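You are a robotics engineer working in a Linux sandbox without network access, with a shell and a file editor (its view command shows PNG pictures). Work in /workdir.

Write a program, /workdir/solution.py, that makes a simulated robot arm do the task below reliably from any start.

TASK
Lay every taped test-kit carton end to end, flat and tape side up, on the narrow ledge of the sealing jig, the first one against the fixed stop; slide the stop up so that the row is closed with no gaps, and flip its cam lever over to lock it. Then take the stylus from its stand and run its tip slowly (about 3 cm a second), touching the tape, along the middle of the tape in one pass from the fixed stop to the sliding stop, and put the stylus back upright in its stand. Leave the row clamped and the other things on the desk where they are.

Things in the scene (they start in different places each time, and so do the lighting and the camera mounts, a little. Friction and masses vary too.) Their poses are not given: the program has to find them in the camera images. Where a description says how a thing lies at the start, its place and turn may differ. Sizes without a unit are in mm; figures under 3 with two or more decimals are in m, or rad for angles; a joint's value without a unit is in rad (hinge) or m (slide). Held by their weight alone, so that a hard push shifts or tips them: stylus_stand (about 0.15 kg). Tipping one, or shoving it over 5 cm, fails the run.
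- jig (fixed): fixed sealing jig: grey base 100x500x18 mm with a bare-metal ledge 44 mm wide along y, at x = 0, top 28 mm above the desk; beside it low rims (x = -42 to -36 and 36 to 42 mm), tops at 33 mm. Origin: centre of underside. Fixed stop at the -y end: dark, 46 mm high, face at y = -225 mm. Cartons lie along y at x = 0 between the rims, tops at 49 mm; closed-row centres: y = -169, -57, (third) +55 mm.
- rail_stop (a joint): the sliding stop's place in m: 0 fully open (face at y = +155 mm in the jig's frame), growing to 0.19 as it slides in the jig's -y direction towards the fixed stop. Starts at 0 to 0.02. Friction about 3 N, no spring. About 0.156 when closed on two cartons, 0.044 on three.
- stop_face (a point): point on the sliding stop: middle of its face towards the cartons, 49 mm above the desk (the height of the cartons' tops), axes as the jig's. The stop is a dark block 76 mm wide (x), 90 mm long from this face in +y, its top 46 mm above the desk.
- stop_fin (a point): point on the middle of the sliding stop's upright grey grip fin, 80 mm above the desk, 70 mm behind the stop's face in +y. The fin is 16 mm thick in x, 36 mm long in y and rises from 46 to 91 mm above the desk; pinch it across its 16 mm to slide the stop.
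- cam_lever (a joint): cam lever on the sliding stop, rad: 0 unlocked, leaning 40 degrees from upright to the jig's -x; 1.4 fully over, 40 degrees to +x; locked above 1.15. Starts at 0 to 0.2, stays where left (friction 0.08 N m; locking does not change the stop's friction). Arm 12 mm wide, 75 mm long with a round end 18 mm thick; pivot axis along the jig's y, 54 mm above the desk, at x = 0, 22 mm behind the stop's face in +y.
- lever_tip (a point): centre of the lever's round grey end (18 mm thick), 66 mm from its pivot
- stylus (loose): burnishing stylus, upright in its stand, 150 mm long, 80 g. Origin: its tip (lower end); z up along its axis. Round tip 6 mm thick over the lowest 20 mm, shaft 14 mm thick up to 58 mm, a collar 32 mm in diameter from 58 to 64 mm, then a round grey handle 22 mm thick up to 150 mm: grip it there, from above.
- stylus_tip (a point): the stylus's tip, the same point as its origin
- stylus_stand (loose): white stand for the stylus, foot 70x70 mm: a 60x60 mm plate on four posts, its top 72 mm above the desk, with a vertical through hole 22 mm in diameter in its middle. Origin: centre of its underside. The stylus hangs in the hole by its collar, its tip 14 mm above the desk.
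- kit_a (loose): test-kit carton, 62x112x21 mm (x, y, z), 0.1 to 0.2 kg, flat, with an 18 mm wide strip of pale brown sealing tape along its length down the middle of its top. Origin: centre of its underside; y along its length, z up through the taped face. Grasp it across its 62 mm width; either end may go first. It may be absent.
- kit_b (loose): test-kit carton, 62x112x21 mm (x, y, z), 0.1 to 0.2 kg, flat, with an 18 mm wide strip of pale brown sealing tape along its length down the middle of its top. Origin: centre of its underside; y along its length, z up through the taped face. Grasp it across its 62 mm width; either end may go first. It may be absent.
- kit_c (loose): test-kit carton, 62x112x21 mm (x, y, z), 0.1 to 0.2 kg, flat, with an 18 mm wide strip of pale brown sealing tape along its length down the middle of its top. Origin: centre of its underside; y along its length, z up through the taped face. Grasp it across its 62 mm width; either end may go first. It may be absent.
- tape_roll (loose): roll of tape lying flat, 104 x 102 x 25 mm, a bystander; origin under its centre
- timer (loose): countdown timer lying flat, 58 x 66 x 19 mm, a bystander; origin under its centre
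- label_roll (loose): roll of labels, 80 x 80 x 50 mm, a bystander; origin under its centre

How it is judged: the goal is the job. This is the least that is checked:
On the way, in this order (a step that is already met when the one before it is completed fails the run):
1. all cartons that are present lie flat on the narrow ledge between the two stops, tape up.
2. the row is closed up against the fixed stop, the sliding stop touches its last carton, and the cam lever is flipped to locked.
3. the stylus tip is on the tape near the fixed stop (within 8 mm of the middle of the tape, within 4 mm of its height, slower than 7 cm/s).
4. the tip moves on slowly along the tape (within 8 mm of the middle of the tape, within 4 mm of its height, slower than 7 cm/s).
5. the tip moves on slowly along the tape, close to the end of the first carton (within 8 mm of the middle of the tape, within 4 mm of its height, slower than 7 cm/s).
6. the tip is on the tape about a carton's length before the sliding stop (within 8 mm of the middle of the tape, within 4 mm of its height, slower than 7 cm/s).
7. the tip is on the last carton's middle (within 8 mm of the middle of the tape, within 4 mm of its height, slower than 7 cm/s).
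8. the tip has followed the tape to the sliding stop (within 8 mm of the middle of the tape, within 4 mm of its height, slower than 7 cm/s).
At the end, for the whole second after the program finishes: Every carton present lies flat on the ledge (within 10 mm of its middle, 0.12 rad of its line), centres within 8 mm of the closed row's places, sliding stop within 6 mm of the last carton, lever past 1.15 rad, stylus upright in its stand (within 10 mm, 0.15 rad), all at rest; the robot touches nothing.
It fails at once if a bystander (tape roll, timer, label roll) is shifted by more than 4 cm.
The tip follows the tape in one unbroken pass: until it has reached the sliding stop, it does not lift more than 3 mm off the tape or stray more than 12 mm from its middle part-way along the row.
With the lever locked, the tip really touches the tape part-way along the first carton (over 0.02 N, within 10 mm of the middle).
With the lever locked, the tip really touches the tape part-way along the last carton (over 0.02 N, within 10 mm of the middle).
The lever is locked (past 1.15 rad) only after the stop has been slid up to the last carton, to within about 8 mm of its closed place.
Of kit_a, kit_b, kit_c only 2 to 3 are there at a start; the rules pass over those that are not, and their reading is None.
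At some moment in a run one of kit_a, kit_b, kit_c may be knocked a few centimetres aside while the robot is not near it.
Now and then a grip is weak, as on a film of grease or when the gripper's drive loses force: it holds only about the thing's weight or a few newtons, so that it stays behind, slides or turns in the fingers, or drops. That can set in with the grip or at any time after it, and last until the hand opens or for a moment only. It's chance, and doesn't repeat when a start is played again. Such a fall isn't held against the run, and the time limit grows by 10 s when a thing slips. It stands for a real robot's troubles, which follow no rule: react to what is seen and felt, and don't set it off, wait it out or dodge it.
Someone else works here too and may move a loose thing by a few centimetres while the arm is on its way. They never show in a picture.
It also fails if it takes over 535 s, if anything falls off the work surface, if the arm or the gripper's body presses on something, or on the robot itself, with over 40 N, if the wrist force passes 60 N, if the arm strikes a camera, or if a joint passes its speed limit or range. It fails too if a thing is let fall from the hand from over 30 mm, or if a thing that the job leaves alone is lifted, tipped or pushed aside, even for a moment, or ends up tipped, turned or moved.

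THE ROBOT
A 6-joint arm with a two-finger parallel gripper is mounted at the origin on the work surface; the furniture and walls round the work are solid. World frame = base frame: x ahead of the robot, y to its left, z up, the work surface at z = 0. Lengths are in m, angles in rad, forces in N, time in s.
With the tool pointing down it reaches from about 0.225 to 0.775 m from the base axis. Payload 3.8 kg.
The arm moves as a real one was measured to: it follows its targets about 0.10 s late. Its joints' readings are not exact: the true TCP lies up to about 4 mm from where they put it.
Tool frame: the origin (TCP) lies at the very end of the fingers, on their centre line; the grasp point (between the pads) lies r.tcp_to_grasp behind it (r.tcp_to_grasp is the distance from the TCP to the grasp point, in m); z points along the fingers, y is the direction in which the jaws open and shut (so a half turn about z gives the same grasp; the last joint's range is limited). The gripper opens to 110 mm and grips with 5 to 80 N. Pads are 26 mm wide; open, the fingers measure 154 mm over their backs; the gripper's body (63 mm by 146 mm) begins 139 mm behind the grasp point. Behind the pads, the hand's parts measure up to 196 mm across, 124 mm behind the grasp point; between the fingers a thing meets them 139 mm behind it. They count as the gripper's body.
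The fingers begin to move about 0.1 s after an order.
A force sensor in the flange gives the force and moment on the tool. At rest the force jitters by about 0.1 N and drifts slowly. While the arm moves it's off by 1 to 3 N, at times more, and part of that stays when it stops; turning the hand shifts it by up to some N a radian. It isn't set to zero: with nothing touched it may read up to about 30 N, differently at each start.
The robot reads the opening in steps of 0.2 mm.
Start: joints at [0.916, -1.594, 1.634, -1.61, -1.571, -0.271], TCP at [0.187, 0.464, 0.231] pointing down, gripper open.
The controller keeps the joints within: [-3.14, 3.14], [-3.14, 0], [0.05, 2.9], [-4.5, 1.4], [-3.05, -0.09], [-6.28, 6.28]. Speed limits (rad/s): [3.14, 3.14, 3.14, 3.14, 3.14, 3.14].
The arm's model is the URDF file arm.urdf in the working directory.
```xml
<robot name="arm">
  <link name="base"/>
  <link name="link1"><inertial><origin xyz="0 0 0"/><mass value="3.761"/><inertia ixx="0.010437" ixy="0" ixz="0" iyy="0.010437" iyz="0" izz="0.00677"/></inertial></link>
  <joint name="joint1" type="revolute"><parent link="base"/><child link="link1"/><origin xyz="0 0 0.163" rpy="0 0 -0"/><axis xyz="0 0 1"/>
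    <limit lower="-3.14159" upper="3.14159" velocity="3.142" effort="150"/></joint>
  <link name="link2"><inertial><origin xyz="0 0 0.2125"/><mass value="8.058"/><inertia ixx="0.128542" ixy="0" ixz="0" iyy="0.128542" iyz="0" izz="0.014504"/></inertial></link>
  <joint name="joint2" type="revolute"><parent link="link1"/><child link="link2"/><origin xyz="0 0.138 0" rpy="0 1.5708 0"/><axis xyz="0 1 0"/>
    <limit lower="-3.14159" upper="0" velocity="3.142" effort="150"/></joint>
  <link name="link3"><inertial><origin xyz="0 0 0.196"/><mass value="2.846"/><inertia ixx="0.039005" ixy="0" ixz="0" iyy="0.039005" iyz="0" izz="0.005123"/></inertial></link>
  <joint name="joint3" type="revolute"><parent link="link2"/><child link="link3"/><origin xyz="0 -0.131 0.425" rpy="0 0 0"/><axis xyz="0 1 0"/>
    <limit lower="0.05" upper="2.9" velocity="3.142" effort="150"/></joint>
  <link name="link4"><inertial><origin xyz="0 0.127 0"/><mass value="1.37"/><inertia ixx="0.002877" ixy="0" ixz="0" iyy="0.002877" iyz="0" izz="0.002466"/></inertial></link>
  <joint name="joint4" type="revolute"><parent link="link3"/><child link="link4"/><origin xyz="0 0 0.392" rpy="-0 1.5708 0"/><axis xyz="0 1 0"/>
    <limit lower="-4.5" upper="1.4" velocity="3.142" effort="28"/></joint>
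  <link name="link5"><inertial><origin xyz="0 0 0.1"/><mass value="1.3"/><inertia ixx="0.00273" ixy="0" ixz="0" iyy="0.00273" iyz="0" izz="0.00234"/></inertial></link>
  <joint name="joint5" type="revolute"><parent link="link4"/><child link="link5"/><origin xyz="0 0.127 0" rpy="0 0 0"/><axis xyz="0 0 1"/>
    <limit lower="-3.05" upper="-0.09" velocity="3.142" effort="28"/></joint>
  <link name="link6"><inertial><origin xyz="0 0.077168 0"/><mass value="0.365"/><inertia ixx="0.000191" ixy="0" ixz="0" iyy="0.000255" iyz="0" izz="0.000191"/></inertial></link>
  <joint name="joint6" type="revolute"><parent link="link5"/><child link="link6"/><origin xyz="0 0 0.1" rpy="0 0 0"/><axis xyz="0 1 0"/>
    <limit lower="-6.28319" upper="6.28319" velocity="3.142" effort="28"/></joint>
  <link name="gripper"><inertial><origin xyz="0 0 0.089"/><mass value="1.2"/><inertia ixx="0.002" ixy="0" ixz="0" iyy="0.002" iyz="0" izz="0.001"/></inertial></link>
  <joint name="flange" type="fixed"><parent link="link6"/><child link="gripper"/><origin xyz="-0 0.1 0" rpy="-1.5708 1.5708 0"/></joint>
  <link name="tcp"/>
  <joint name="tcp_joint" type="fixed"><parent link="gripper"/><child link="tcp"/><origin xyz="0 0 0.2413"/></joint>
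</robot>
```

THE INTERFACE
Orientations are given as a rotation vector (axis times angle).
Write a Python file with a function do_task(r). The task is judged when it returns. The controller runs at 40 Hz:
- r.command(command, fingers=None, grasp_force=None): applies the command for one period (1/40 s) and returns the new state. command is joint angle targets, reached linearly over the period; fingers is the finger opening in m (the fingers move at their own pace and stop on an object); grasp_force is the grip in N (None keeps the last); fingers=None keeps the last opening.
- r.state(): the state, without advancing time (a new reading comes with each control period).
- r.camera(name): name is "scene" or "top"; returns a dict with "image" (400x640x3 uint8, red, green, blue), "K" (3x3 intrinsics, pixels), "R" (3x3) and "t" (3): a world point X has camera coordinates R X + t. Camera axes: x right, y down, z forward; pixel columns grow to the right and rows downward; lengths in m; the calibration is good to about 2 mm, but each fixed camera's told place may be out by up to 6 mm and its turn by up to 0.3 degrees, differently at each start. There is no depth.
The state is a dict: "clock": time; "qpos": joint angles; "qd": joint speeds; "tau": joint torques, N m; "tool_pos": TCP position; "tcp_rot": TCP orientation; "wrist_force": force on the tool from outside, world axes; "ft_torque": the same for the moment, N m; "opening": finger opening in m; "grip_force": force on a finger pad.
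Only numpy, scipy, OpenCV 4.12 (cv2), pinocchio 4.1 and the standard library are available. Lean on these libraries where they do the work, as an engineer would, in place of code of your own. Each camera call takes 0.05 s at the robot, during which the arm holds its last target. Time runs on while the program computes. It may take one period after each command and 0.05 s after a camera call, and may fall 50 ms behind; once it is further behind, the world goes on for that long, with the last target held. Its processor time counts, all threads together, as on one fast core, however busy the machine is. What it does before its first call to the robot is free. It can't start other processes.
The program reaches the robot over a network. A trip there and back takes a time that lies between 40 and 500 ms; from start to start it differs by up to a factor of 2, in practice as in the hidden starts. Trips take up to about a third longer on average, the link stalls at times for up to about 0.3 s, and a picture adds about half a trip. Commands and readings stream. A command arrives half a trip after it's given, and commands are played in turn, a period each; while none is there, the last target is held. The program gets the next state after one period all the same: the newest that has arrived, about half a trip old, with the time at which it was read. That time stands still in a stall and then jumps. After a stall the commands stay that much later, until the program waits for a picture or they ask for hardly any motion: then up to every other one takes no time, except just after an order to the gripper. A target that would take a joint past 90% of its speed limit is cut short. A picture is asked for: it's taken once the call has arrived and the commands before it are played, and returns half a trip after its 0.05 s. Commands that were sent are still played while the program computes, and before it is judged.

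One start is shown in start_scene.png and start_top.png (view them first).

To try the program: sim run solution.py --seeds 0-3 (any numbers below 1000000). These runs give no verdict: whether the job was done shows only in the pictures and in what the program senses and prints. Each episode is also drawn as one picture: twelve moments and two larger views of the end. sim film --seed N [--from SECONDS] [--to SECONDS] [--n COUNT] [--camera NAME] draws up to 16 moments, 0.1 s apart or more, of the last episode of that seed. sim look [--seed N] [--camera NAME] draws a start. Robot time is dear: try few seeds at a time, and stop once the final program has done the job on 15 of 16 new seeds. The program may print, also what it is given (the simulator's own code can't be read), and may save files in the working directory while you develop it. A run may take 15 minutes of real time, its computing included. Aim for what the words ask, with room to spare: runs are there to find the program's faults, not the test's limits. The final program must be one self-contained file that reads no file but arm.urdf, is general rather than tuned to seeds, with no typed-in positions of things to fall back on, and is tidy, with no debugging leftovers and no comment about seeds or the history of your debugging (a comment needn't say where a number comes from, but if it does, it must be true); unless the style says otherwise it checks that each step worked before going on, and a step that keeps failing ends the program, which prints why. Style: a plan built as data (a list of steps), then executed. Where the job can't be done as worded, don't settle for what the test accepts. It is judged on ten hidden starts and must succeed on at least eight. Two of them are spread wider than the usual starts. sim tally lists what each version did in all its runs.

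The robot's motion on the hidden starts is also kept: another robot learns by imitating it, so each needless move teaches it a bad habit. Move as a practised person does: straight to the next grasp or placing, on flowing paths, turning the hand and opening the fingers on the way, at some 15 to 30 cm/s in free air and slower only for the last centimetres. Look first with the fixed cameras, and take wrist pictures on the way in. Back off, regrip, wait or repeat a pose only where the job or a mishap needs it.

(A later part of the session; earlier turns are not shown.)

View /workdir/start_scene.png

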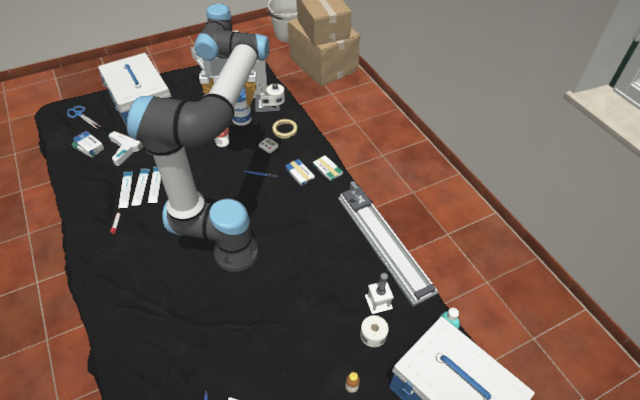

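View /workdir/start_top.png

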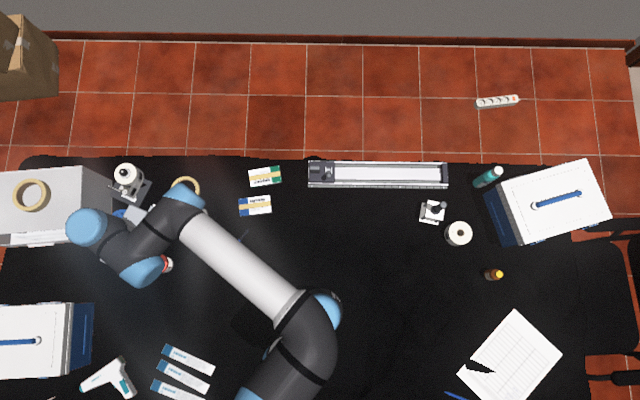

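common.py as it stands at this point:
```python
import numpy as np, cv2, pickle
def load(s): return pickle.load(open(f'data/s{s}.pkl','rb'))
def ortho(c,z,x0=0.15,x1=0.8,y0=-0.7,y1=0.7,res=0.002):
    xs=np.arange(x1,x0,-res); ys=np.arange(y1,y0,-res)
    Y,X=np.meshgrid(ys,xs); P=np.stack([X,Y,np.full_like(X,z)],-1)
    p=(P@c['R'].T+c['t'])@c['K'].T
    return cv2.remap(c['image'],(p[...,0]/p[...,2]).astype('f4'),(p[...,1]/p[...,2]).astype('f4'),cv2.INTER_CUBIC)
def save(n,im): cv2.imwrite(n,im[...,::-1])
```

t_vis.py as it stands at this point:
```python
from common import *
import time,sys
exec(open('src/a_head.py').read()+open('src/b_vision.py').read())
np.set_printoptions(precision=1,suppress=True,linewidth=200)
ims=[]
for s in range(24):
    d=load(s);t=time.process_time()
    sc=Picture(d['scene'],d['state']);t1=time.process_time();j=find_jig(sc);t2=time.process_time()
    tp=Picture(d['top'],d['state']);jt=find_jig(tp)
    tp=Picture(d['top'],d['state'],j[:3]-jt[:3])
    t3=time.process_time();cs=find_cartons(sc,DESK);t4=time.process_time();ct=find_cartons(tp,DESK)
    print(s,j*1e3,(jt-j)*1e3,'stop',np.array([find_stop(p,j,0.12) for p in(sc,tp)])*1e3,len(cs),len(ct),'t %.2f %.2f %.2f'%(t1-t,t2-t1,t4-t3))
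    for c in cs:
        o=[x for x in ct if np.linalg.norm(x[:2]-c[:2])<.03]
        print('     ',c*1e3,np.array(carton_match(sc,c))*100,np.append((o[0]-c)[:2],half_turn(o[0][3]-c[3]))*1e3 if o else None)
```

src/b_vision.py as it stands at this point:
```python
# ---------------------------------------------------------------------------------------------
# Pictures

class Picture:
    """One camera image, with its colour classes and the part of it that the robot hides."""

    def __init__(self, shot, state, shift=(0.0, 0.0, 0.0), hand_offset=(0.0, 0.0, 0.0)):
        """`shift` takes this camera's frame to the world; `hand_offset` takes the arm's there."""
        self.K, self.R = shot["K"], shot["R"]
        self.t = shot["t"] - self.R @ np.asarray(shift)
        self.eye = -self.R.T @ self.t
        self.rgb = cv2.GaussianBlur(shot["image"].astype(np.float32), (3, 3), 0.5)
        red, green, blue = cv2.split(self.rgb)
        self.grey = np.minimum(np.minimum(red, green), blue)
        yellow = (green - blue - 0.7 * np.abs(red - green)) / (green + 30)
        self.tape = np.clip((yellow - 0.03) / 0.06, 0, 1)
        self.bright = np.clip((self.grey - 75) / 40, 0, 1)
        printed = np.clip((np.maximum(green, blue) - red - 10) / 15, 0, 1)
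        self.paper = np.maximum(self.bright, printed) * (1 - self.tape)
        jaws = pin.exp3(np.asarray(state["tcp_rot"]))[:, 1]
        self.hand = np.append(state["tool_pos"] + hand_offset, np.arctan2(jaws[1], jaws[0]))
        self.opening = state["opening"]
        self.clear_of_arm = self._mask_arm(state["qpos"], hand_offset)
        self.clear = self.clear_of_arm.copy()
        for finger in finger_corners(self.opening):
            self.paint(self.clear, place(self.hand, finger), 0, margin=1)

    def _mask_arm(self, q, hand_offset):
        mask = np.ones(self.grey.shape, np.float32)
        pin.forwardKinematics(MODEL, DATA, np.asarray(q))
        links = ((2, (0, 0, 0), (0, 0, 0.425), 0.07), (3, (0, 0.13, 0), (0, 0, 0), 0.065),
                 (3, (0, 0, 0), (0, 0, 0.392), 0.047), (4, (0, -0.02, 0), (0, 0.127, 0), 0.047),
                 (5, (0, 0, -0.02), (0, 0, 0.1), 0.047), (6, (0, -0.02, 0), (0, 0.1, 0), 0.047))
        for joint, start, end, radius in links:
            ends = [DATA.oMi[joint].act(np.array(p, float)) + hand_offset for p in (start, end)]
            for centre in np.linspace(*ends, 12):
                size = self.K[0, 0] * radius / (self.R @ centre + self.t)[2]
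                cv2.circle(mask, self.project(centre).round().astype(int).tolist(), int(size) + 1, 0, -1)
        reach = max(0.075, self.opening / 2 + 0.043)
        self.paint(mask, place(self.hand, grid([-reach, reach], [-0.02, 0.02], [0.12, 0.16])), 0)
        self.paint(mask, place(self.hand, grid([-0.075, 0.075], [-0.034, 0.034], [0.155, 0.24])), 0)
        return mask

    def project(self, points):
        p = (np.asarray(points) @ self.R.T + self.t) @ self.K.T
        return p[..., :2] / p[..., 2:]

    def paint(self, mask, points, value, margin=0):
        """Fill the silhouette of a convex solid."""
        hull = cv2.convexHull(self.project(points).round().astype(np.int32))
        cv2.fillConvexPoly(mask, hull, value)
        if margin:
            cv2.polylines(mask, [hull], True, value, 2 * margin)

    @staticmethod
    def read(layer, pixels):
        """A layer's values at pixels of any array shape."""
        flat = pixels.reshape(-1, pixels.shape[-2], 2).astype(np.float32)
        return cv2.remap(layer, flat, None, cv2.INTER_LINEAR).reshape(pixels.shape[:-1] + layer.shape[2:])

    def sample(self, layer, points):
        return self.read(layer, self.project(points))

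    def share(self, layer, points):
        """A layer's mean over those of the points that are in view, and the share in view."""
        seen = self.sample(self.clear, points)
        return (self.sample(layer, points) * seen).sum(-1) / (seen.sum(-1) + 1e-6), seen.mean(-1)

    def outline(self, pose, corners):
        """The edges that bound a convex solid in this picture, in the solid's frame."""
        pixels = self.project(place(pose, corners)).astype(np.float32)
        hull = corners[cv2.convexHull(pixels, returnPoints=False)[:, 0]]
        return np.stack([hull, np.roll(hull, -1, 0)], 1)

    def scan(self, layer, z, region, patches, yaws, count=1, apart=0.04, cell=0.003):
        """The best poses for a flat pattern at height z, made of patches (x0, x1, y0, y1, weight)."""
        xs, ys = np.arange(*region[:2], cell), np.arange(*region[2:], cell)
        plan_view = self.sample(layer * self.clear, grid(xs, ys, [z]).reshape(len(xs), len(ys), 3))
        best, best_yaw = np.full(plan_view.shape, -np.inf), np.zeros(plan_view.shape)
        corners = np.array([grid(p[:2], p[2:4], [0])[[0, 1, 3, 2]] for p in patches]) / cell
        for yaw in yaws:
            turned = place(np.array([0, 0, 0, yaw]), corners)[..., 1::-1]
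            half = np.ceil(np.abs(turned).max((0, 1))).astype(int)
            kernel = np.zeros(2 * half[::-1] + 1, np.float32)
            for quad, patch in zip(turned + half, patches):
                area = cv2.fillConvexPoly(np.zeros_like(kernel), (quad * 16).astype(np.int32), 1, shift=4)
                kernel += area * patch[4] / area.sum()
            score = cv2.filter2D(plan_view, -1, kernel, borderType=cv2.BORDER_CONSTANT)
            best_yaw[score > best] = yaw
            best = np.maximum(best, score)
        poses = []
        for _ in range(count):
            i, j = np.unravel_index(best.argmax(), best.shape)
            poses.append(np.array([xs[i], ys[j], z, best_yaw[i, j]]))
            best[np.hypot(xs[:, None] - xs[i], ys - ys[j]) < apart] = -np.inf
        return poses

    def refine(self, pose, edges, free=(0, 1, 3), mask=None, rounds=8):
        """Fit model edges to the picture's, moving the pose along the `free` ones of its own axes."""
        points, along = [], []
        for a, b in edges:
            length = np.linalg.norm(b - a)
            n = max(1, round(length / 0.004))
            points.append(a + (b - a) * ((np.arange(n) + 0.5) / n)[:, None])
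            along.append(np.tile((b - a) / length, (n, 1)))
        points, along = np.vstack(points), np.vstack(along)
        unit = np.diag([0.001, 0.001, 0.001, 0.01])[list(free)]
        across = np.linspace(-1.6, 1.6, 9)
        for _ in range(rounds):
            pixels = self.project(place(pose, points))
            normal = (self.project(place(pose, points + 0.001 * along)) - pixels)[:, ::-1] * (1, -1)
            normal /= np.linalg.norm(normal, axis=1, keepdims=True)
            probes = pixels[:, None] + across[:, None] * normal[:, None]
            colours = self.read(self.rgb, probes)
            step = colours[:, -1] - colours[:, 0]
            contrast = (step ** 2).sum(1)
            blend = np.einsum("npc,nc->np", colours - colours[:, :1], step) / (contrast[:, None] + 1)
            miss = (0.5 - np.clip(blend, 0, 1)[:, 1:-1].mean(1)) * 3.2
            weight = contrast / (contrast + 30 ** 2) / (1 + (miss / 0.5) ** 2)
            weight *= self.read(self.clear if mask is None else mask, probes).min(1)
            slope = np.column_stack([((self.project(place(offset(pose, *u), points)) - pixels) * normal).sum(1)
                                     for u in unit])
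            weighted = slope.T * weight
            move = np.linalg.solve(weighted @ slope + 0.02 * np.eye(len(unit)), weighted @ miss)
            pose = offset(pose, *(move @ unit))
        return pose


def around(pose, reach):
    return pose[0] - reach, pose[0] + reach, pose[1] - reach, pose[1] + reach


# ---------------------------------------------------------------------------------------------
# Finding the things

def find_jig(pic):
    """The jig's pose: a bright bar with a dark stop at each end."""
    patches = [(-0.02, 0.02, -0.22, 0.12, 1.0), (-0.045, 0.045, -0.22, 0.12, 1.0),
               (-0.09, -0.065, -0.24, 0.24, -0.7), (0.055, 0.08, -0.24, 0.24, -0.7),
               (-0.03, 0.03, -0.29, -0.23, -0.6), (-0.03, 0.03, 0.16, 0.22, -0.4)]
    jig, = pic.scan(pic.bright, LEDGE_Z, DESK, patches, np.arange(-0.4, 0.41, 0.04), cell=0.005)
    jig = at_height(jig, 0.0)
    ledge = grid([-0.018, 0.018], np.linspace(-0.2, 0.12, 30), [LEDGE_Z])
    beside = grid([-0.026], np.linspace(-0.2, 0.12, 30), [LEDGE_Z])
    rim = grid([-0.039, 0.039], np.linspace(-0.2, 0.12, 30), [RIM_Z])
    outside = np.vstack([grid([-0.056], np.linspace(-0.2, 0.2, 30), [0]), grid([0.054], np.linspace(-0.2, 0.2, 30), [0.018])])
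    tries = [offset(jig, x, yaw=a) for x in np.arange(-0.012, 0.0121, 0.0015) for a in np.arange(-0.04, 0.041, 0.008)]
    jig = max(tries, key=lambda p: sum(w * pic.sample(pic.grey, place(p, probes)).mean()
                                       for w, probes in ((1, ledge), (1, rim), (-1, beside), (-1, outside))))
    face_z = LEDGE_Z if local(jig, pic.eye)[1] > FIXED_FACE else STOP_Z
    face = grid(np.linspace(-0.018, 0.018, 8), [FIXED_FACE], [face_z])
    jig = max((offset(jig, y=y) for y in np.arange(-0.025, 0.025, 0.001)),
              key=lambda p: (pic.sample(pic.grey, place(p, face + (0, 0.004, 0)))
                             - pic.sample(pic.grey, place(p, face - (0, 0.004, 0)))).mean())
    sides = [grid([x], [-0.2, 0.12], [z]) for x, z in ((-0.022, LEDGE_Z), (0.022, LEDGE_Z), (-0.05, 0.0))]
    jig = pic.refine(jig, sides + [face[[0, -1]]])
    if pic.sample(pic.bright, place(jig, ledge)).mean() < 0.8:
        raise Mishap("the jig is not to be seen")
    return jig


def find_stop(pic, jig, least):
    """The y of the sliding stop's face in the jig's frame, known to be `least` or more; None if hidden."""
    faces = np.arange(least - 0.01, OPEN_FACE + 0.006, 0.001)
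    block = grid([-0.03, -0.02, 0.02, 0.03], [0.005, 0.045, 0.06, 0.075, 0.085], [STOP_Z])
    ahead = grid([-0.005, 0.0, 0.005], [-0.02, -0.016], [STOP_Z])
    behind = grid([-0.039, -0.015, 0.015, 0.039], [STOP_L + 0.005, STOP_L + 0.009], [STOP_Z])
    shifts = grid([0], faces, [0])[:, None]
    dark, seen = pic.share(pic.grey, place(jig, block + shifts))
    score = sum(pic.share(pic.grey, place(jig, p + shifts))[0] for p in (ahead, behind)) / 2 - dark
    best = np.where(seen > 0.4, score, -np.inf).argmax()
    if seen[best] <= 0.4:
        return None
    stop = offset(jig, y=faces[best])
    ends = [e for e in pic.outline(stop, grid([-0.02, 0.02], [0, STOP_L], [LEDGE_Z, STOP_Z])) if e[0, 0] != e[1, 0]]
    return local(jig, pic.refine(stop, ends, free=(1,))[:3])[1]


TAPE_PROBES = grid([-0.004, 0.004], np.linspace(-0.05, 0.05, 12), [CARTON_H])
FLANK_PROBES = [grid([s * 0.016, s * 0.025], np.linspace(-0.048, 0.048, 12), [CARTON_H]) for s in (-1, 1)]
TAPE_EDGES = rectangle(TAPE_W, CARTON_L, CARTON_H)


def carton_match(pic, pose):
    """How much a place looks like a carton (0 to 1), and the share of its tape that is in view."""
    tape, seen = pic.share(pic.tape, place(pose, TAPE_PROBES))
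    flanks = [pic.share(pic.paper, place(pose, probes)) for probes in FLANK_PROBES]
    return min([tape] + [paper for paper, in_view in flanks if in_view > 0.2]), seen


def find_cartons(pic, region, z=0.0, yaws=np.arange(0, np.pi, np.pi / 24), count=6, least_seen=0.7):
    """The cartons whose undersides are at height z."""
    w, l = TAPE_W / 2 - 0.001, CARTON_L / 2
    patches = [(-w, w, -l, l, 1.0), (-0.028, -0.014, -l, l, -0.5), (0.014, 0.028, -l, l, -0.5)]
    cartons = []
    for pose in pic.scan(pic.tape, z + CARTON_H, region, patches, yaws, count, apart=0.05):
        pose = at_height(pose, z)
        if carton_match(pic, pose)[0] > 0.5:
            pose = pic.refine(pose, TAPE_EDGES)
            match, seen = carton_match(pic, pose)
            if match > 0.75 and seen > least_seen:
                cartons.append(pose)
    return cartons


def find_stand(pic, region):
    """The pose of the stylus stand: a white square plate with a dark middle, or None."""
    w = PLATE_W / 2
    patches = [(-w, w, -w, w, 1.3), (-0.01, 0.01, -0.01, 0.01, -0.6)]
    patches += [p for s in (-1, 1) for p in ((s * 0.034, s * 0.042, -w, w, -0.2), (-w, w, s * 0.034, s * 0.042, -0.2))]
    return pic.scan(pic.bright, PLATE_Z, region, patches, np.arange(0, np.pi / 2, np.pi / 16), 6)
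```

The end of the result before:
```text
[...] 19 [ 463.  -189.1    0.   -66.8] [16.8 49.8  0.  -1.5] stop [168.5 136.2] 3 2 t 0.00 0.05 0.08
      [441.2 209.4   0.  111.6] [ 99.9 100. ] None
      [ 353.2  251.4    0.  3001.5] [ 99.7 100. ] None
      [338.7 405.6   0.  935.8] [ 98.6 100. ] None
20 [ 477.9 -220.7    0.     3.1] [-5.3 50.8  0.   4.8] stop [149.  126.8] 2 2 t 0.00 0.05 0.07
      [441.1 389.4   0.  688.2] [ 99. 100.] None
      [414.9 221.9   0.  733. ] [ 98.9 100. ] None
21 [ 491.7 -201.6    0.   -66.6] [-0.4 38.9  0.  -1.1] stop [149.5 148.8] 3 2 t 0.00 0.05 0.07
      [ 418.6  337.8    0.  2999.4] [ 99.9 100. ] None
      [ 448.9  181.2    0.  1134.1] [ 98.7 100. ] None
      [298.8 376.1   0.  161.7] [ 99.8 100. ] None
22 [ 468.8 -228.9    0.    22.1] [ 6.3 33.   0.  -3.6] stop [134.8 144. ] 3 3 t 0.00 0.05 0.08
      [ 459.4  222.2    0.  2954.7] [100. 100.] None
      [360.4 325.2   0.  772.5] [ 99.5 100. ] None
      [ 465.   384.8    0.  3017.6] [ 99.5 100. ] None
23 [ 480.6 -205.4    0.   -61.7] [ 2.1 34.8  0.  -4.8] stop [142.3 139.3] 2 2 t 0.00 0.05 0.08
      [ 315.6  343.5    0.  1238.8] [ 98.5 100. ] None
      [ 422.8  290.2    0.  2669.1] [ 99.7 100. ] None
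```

```bash
cd /workdir; python - <<'E'
s=open('src/b_vision.py').read()
a=s.index('def find_jig');b=s.index('def find_stop')
s=s[:a]+'''def find_jig(pic):
    """The jig's pose: a bright bar with a dark stop at each end."""
    patches = [(-0.045, 0.045, -0.22, 0.13, 2.0), (-0.09, -0.065, -0.24, 0.24, -0.7), (0.055, 0.08, -0.24, 0.24, -0.7),
               (-0.03, 0.03, -0.27, -0.23, -0.5), (-0.03, 0.03, 0.16, 0.22, -0.3)]
    jig, = pic.scan(pic.bright, LEDGE_Z, DESK, patches, np.arange(-0.4, 0.41, 0.04), cell=0.005)

    def best(poses, light, dark):
        return max(poses, key=lambda p: sum(sign * pic.sample(pic.grey, place(p, probes)).mean()
                                            for sign, group in ((1, light), (-1, dark)) for probes in group))

    ys = np.linspace(-0.2, 0.1, 30)
    ledge = grid([-0.018, 0.018], ys, [LEDGE_Z])
    jig = best([offset(at_height(jig, 0.0), x, yaw=a) for x in np.arange(-0.012, 0.0121, 0.0015)
                for a in np.arange(-0.04, 0.041, 0.008)],
               [ledge, grid([-0.039, 0.039], ys, [RIM_Z])],
               [grid([-0.026], ys, [LEDGE_Z]), grid([-0.056], ys, [0.0]), grid([0.054], ys, [0.018])])
    face_z = LEDGE_Z if local(jig, pic.eye)[1] > FIXED_FACE else STOP_Z
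    face = grid(np.linspace(-0.018, 0.018, 8), [FIXED_FACE], [face_z])
    jig = best([offset(jig, y=y) for y in np.arange(-0.06, 0.06, 0.001)],
               [face + (0, d, 0) for d in (0.004, 0.015, 0.03)], [face - (0, d, 0) for d in (0.004, 0.009, 0.014)])
    sides = [grid([x], ys[[0, -1]], [z]) for x, z in ((-0.022, LEDGE_Z), (0.022, LEDGE_Z), (-0.05, 0.0))]
    jig = pic.refine(jig, sides + [face[[0, -1]]])
    if pic.sample(pic.bright, place(jig, ledge)).mean() < 0.8:
        raise Mishap("the jig is not to be seen")
    return jig


'''+s[b:]
open('src/b_vision.py','w').write(s)
E
python t_vis.py | grep -v None
cat > t_ov.py <<'E'
from common import *
exec(open('src/a_head.py').read()+open('src/b_vision.py').read())
def crop(pic,raw,P,edges,w=32,h=24,k=10):
    u=pic.project(np.array(P)).astype(int);o=u-[w,h]
    im=cv2.resize(raw[o[1]:o[1]+2*h,o[0]:o[0]+2*w],None,fx=k,fy=k,interpolation=cv2.INTER_CUBIC)
    for e in edges:
        a=((pic.project(e)-o+.5)*k).astype(int);cv2.line(im,a[0].tolist(),a[1].tolist(),(255,0,0))
    return im
if __name__=='__main__':
  rows=[]
  for s in (0,6,15,23):
    d=load(s);sc=Picture(d['scene'],d['state']);j=find_jig(sc);f=find_stop(sc,j,.12)
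    E=[place(j,grid([x],[-.25,.25],[z])) for x,z in((-.022,.028),(.022,.028),(-.05,0),(-.039,.033),(.039,.033))]+[place(j,grid([-.038,.038],[y],[z])) for y,z in ((-.225,.046),(f,.028),(f+.09,.046),(-.25,0))]
    st=find_stand(sc,DESK);print([np.round(x*1e3) for x in st])
    st=min(st,key=lambda p:np.linalg.norm(p[:2]-[.32,-.3]));st=sc.refine(at_height(st,0),rectangle(.06,.06,.072))
    E2=list(place(st,rectangle(.06,.06,.072)))+list(place(st,rectangle(.07,.07,.0)))+list(place(st,sc.outline(st,np.vstack([ring(.016,.072),ring(.016,.078)]))))+list(place(st,sc.outline(st,np.vstack([ring(.011,.078),ring(.011,.164)]))))
    rows.append(np.hstack([crop(sc,d['scene']['image'],place(j,(0,-.2,.03)),E),crop(sc,d['scene']['image'],place(j,(0,.18,.05)),E),crop(sc,d['scene']['image'],place(st,(0,0,.07)),E2)]))
  save('z0.png',np.vstack(rows))
E
python t_ov.py
```

View /workdir/z0.png

```text
0 [ 475.8 -150.8    0.    14.1] [ 3.7 -2.   0.   0.6] stop [147.1 143.5] 3 3 t 0.03 0.19 0.08
      [ 357.6  288.9    0.  2927.2] [ 99.8 100. ] [ 0.6 -6.7 14.1]
      [ 444.3  207.1    0.  3006.4] [ 99.9 100. ] [ 0.7 -4.3 12. ]
      [ 442.9  382.     0.  3047.8] [ 99.7 100. ] [ 0.3 -6.2 -4.1]
1 [ 482.9 -146.1    0.    71.1] [-8.4  9.1  0.  -1.5] stop [147.4 142.6] 2 2 t 0.00 0.06 0.08
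      [374.1 270.1   0.  867.3] [ 97.7 100. ] [-0.7 -5.7  0.1]
      [ 436.2  422.     0.  1770.3] [ 94.4 100. ] [ 0.7 -7.1  4.8]
2 [ 472.7 -180.     0.   -68.6] [ 6.8 -6.4  0.   1.7] stop [136. 137.] 3 2 t 0.00 0.06 0.08
      [ 426.4  175.9    0.  1379.3] [ 99.5 100. ] [-0.4 -3.4 -1.7]
      [438.3 333.    0.  -45.2] [ 99.5 100. ] [ 0.3 -3.   7. ]
3 [ 475.2 -194.     0.    12.7] [-2.9 -2.3  0.   1.1] stop [141.  141.5] 3 3 t 0.00 0.06 0.08
      [ 375.6  273.3    0.  2496.3] [ 99.8 100. ] [ 3.1  1.8 13.5]
      [ 436.2  168.7    0.  2395.6] [ 99.9 100. ] [4.3 1.1 6.5]
      [ 433.1  382.7    0.  1487.5] [ 97.6 100. ] [4.  2.  3.1]
4 [ 483.3 -174.8    0.   -65.7] [-2.6  2.2  0.  -8.4] stop [150.6 148.4] 3 3 t 0.00 0.06 0.08
      [ 428.1  476.     0.  2487.9] [ 99.7 100. ] [ 7.  -5.1 18.8]
      [ 369.1  335.4    0.  2813.7] [100. 100.] [ 6.6 -4.3  0. ]
      [ 433.2  227.2    0.  2667.8] [100. 100.] [ 5.9 -4.2  3. ]
5 [ 486.  -158.7    0.   -37. ] [-4.2  3.7  0.  13.3] stop [152. 149.] 3 3 t 0.00 0.06 0.08
      [457.  391.8   0.  227.8] [ 99.5 100. ] [ 7.1 -2.8 -9.5]
      [ 406.2  154.6    0.  2315.7] [100. 100.] [ 5.3 -3.9  2.8]
      [373.6 288.9   0.  744.6] [ 99.5 100. ] [ 6.1 -2.9 -6.4]
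6 [ 486.6 -181.6    0.   -19.3] [-3.5 -5.8  0.   2. ] stop [139.6 138.4] 2 2 t 0.00 0.06 0.08
      [450.9 348.6   0.  114.1] [ 99.8 100. ] [ 1.3 -2.  13.9]
      [ 438.   200.3    0.  1554.9] [ 98.6 100. ] [ 1.5 -2.4 14.1]
7 [ 480.3 -151.6    0.   -45.8] [4. 1. 0. 5.] stop [151.9 151.5] 2 1 t 0.00 0.06 0.07
      [ 440.6  351.6    0.  2128.9] [ 99.5 100. ] [-0.7 -1.4 -4.9]
8 [ 485.2 -149.3    0.    40.9] [-9.8  0.8  0.   2.3] stop [138.4 137.9] 2 1 t 0.00 0.06 0.08
      [ 456.2  207.3    0.  1390.4] [ 97.9 100. ] [ 2.2 -0.   6. ]
9 [ 487.4 -181.4    0.    41.2] [ 5.9 -4.5  0.   0.7] stop [156.9 152.1] 3 2 t 0.00 0.06 0.08
      [ 471.3  372.4    0.  3014.6] [ 99.9 100. ] [ 0.8 -6.2  1. ]
      [375.  255.6   0.  794.9] [ 98.9 100. ] [  1.1  -5.9 -10.1]
10 [ 492.6 -187.8    0.   -61. ] [-6.8 -0.2  0.   1.5] stop [149.9 145.5] 2 2 t 0.00 0.06 0.08
      [442.  408.    0.  609.2] [ 98.6 100. ] [-1.2 -8.7  5.1]
      [ 375.1  300.4    0.  1147.9] [ 98.7 100. ] [-0.1 -8.4 -0.5]
11 [ 461.6 -179.7    0.   -73.6] [ 2.2  4.4  0.  -2.3] stop [133.2 135.4] 3 3 t 0.00 0.06 0.08
      [449.1 377.3   0.  138.4] [ 99.3 100. ] [-0.4  0.2 11. ]
      [ 346.1  300.1    0.  3035.4] [ 99.5 100. ] [-0.4 -1.9 -7.9]
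      [ 430.3  161.5    0.  1428.1] [ 98.5 100. ] [-0.5 -1.3  3.9]
12 [ 477.3 -154.2    0.   -54.7] [-3.2 10.5  0.  -1.4] stop [152.6 150.8] 3 3 t 0.00 0.06 0.08
      [340.3 273.3   0.  230.9] [ 99.8 100. ] [ 2.1 -0.7 10.3]
      [ 458.6  307.7    0.  3025.1] [ 99.9 100. ] [ 2.7 -1.4 -3.3]
      [ 408.   162.1    0.  2401. ] [ 99.9 100. ] [ 0.9 -1.2 11.1]
13 [ 487.2 -155.1    0.   -40.4] [2.6 2.2 0.  1. ] stop [155.3 154.9] 2 2 t 0.00 0.06 0.07
      [ 433.3  183.9    0.  1184.5] [ 99.2 100. ] [ 0.1 -1.3  1.9]
      [421.1 323.3   0.  221.7] [ 99.6 100. ] [ 1.2 -0.9  9.8]
14 [ 485.  -175.8    0.    57.8] [-2.1  1.2  0.   3.7] stop [142.  137.6] 3 3 t 0.00 0.06 0.08
      [454.8 327.2   0.  217.5] [ 99.6 100. ] [-1.6 -6.6  6. ]
      [ 436.   141.5    0.  1558.2] [ 99.7 100. ] [-0.4 -6.2  1.1]
      [351.3 297.3   0.  -37.8] [ 99. 100.] [-0.4 -6.1  7.5]
15 [ 487.  -158.6    0.   -85.9] [-4.6  7.8  0.  16.3] stop [156.2 119.3] 3 3 t 0.00 0.06 0.07
      [351.2 286.6   0.  236.9] [ 99.8 100. ] [-0.9 -7.3 13.6]
      [ 458.3  196.5    0.  2828.2] [100. 100.] [-1.2 -5.8 24.3]
      [467.4 375.4   0.  -32.6] [ 99.2 100. ] [-1.1 -5.9 23.1]
16 [ 487.9 -176.     0.   -26.6] [-9.1 -7.7  0.   2.9] stop [137.4 135.6] 3 3 t 0.00 0.06 0.08
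      [ 443.   176.2    0.  2362.9] [100. 100.] [ 0.6 -3.2  3.1]
      [357.3 304.8   0.  686.4] [ 99.2 100. ] [-0.2 -3.3 14.8]
      [ 441.7  400.2    0.  1294.1] [ 97.9 100. ] [ 0.9 -4.8 -5.1]
17 [ 486.7 -191.9    0.   -18.7] [-6.6 -0.1  0.  -6. ] stop [144.2 141.9] 3 3 t 0.00 0.06 0.08
      [365.6 287.8   0.  637.5] [ 97.3 100. ] [ 2.9 -2.   6.5]
      [ 459.3  184.1    0.  2846. ] [100. 100.] [ 1.7 -2.4 -4.3]
      [ 444.7  404.7    0.  1313.4] [ 94.5 100. ] [ 4.2 -2.4 15.1]
18 [ 481.1 -164.4    0.   -71.5] [-5. 10.  0.  4.] stop [152.8 148.1] 2 2 t 0.00 0.06 0.08
      [ 424.9  236.1    0.  2114.3] [ 99.9 100. ] [-1.4 -5.8  2.9]
      [ 381.2  323.     0.  2003.4] [ 99.8 100. ] [-1.2 -5.6  5. ]
19 [ 465.6 -150.9    0.   -68.8] [14.2 11.5  0.  -0.1] stop [139.6 136.2] 3 2 t 0.00 0.06 0.08
      [441.2 209.4   0.  111.6] [ 99.9 100. ] [ 0.1 -1.8 -4.3]
      [ 353.2  251.4    0.  3001.5] [ 99.7 100. ] [ 0.4 -2.9  6.8]
20 [ 477.9 -220.7    0.     3.6] [-5.2 50.8  0.   3.7] stop [164.8 126.8] 2 2 t 0.00 0.06 0.08
21 [ 494.2 -162.9    0.   -65.7] [-2.9  0.2  0.  -2.4] stop [153.5 148.8] 3 2 t 0.00 0.06 0.08
      [ 418.6  337.8    0.  2999.4] [ 99.9 100. ] [ 2.5 -7.5  3.2]
      [ 448.9  181.2    0.  1134.1] [ 98.7 100. ] [ 2.7 -6.6  3. ]
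22 [ 468.1 -194.9    0.    21.3] [ 7.  -1.   0.  -2.4] stop [144.6 144. ] 3 3 t 0.00 0.06 0.08
      [ 459.4  222.2    0.  2954.7] [100. 100.] [ 0.6  0.9 10.2]
      [360.4 325.2   0.  772.5] [ 99.5 100. ] [-1.   0.8  2.2]
      [ 465.   384.8    0.  3017.6] [ 99.5 100. ] [1.  1.9 5.1]
23 [ 483.  -166.4    0.   -65. ] [-0.2 -4.3  0.  -2.7] stop [123.2 139.3] 2 1 t 0.00 0.06 0.08
      [ 422.8  290.2    0.  2669.1] [ 99.7 100. ] [ 1.1 -4.9 -1.1]
[array([ 270., -323.,   72., 1374.]), array([309., 397.,  72., 589.]), array([ 414.,  133.,   72., 1374.]), array([ 417.,  304.,   72., 1374.]), array([ 243., -356.,   72., 1374.]), array([ 330.,  208.,   72., 1374.])]
[array([324., 394.,  72., 982.]), array([ 360., -356.,   72.,    0.]), array([396., 589.,  72.,   0.]), array([441.,   7.,  72.,   0.]), array([429., 274.,  72., 196.]), array([ 333., -389.,   72., 1374.])]
[array([258., 397.,  72., 196.]), array([ 279., -344.,   72.,    0.]), array([ 441.,  178.,   72., 1178.]), array([324., 265.,  72., 196.]), array([402., 586.,  72., 982.]), array([ 255., -377.,   72., 1374.])]
[array([ 351., -317.,   72., 1374.]), array([306., 397.,  72., 785.]), array([387., 214.,  72., 982.]), array([ 273.,  304.,   72., 1178.]), array([249., 559.,  72., 785.]), array([ 423., -413.,   72.,    0.])]
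```

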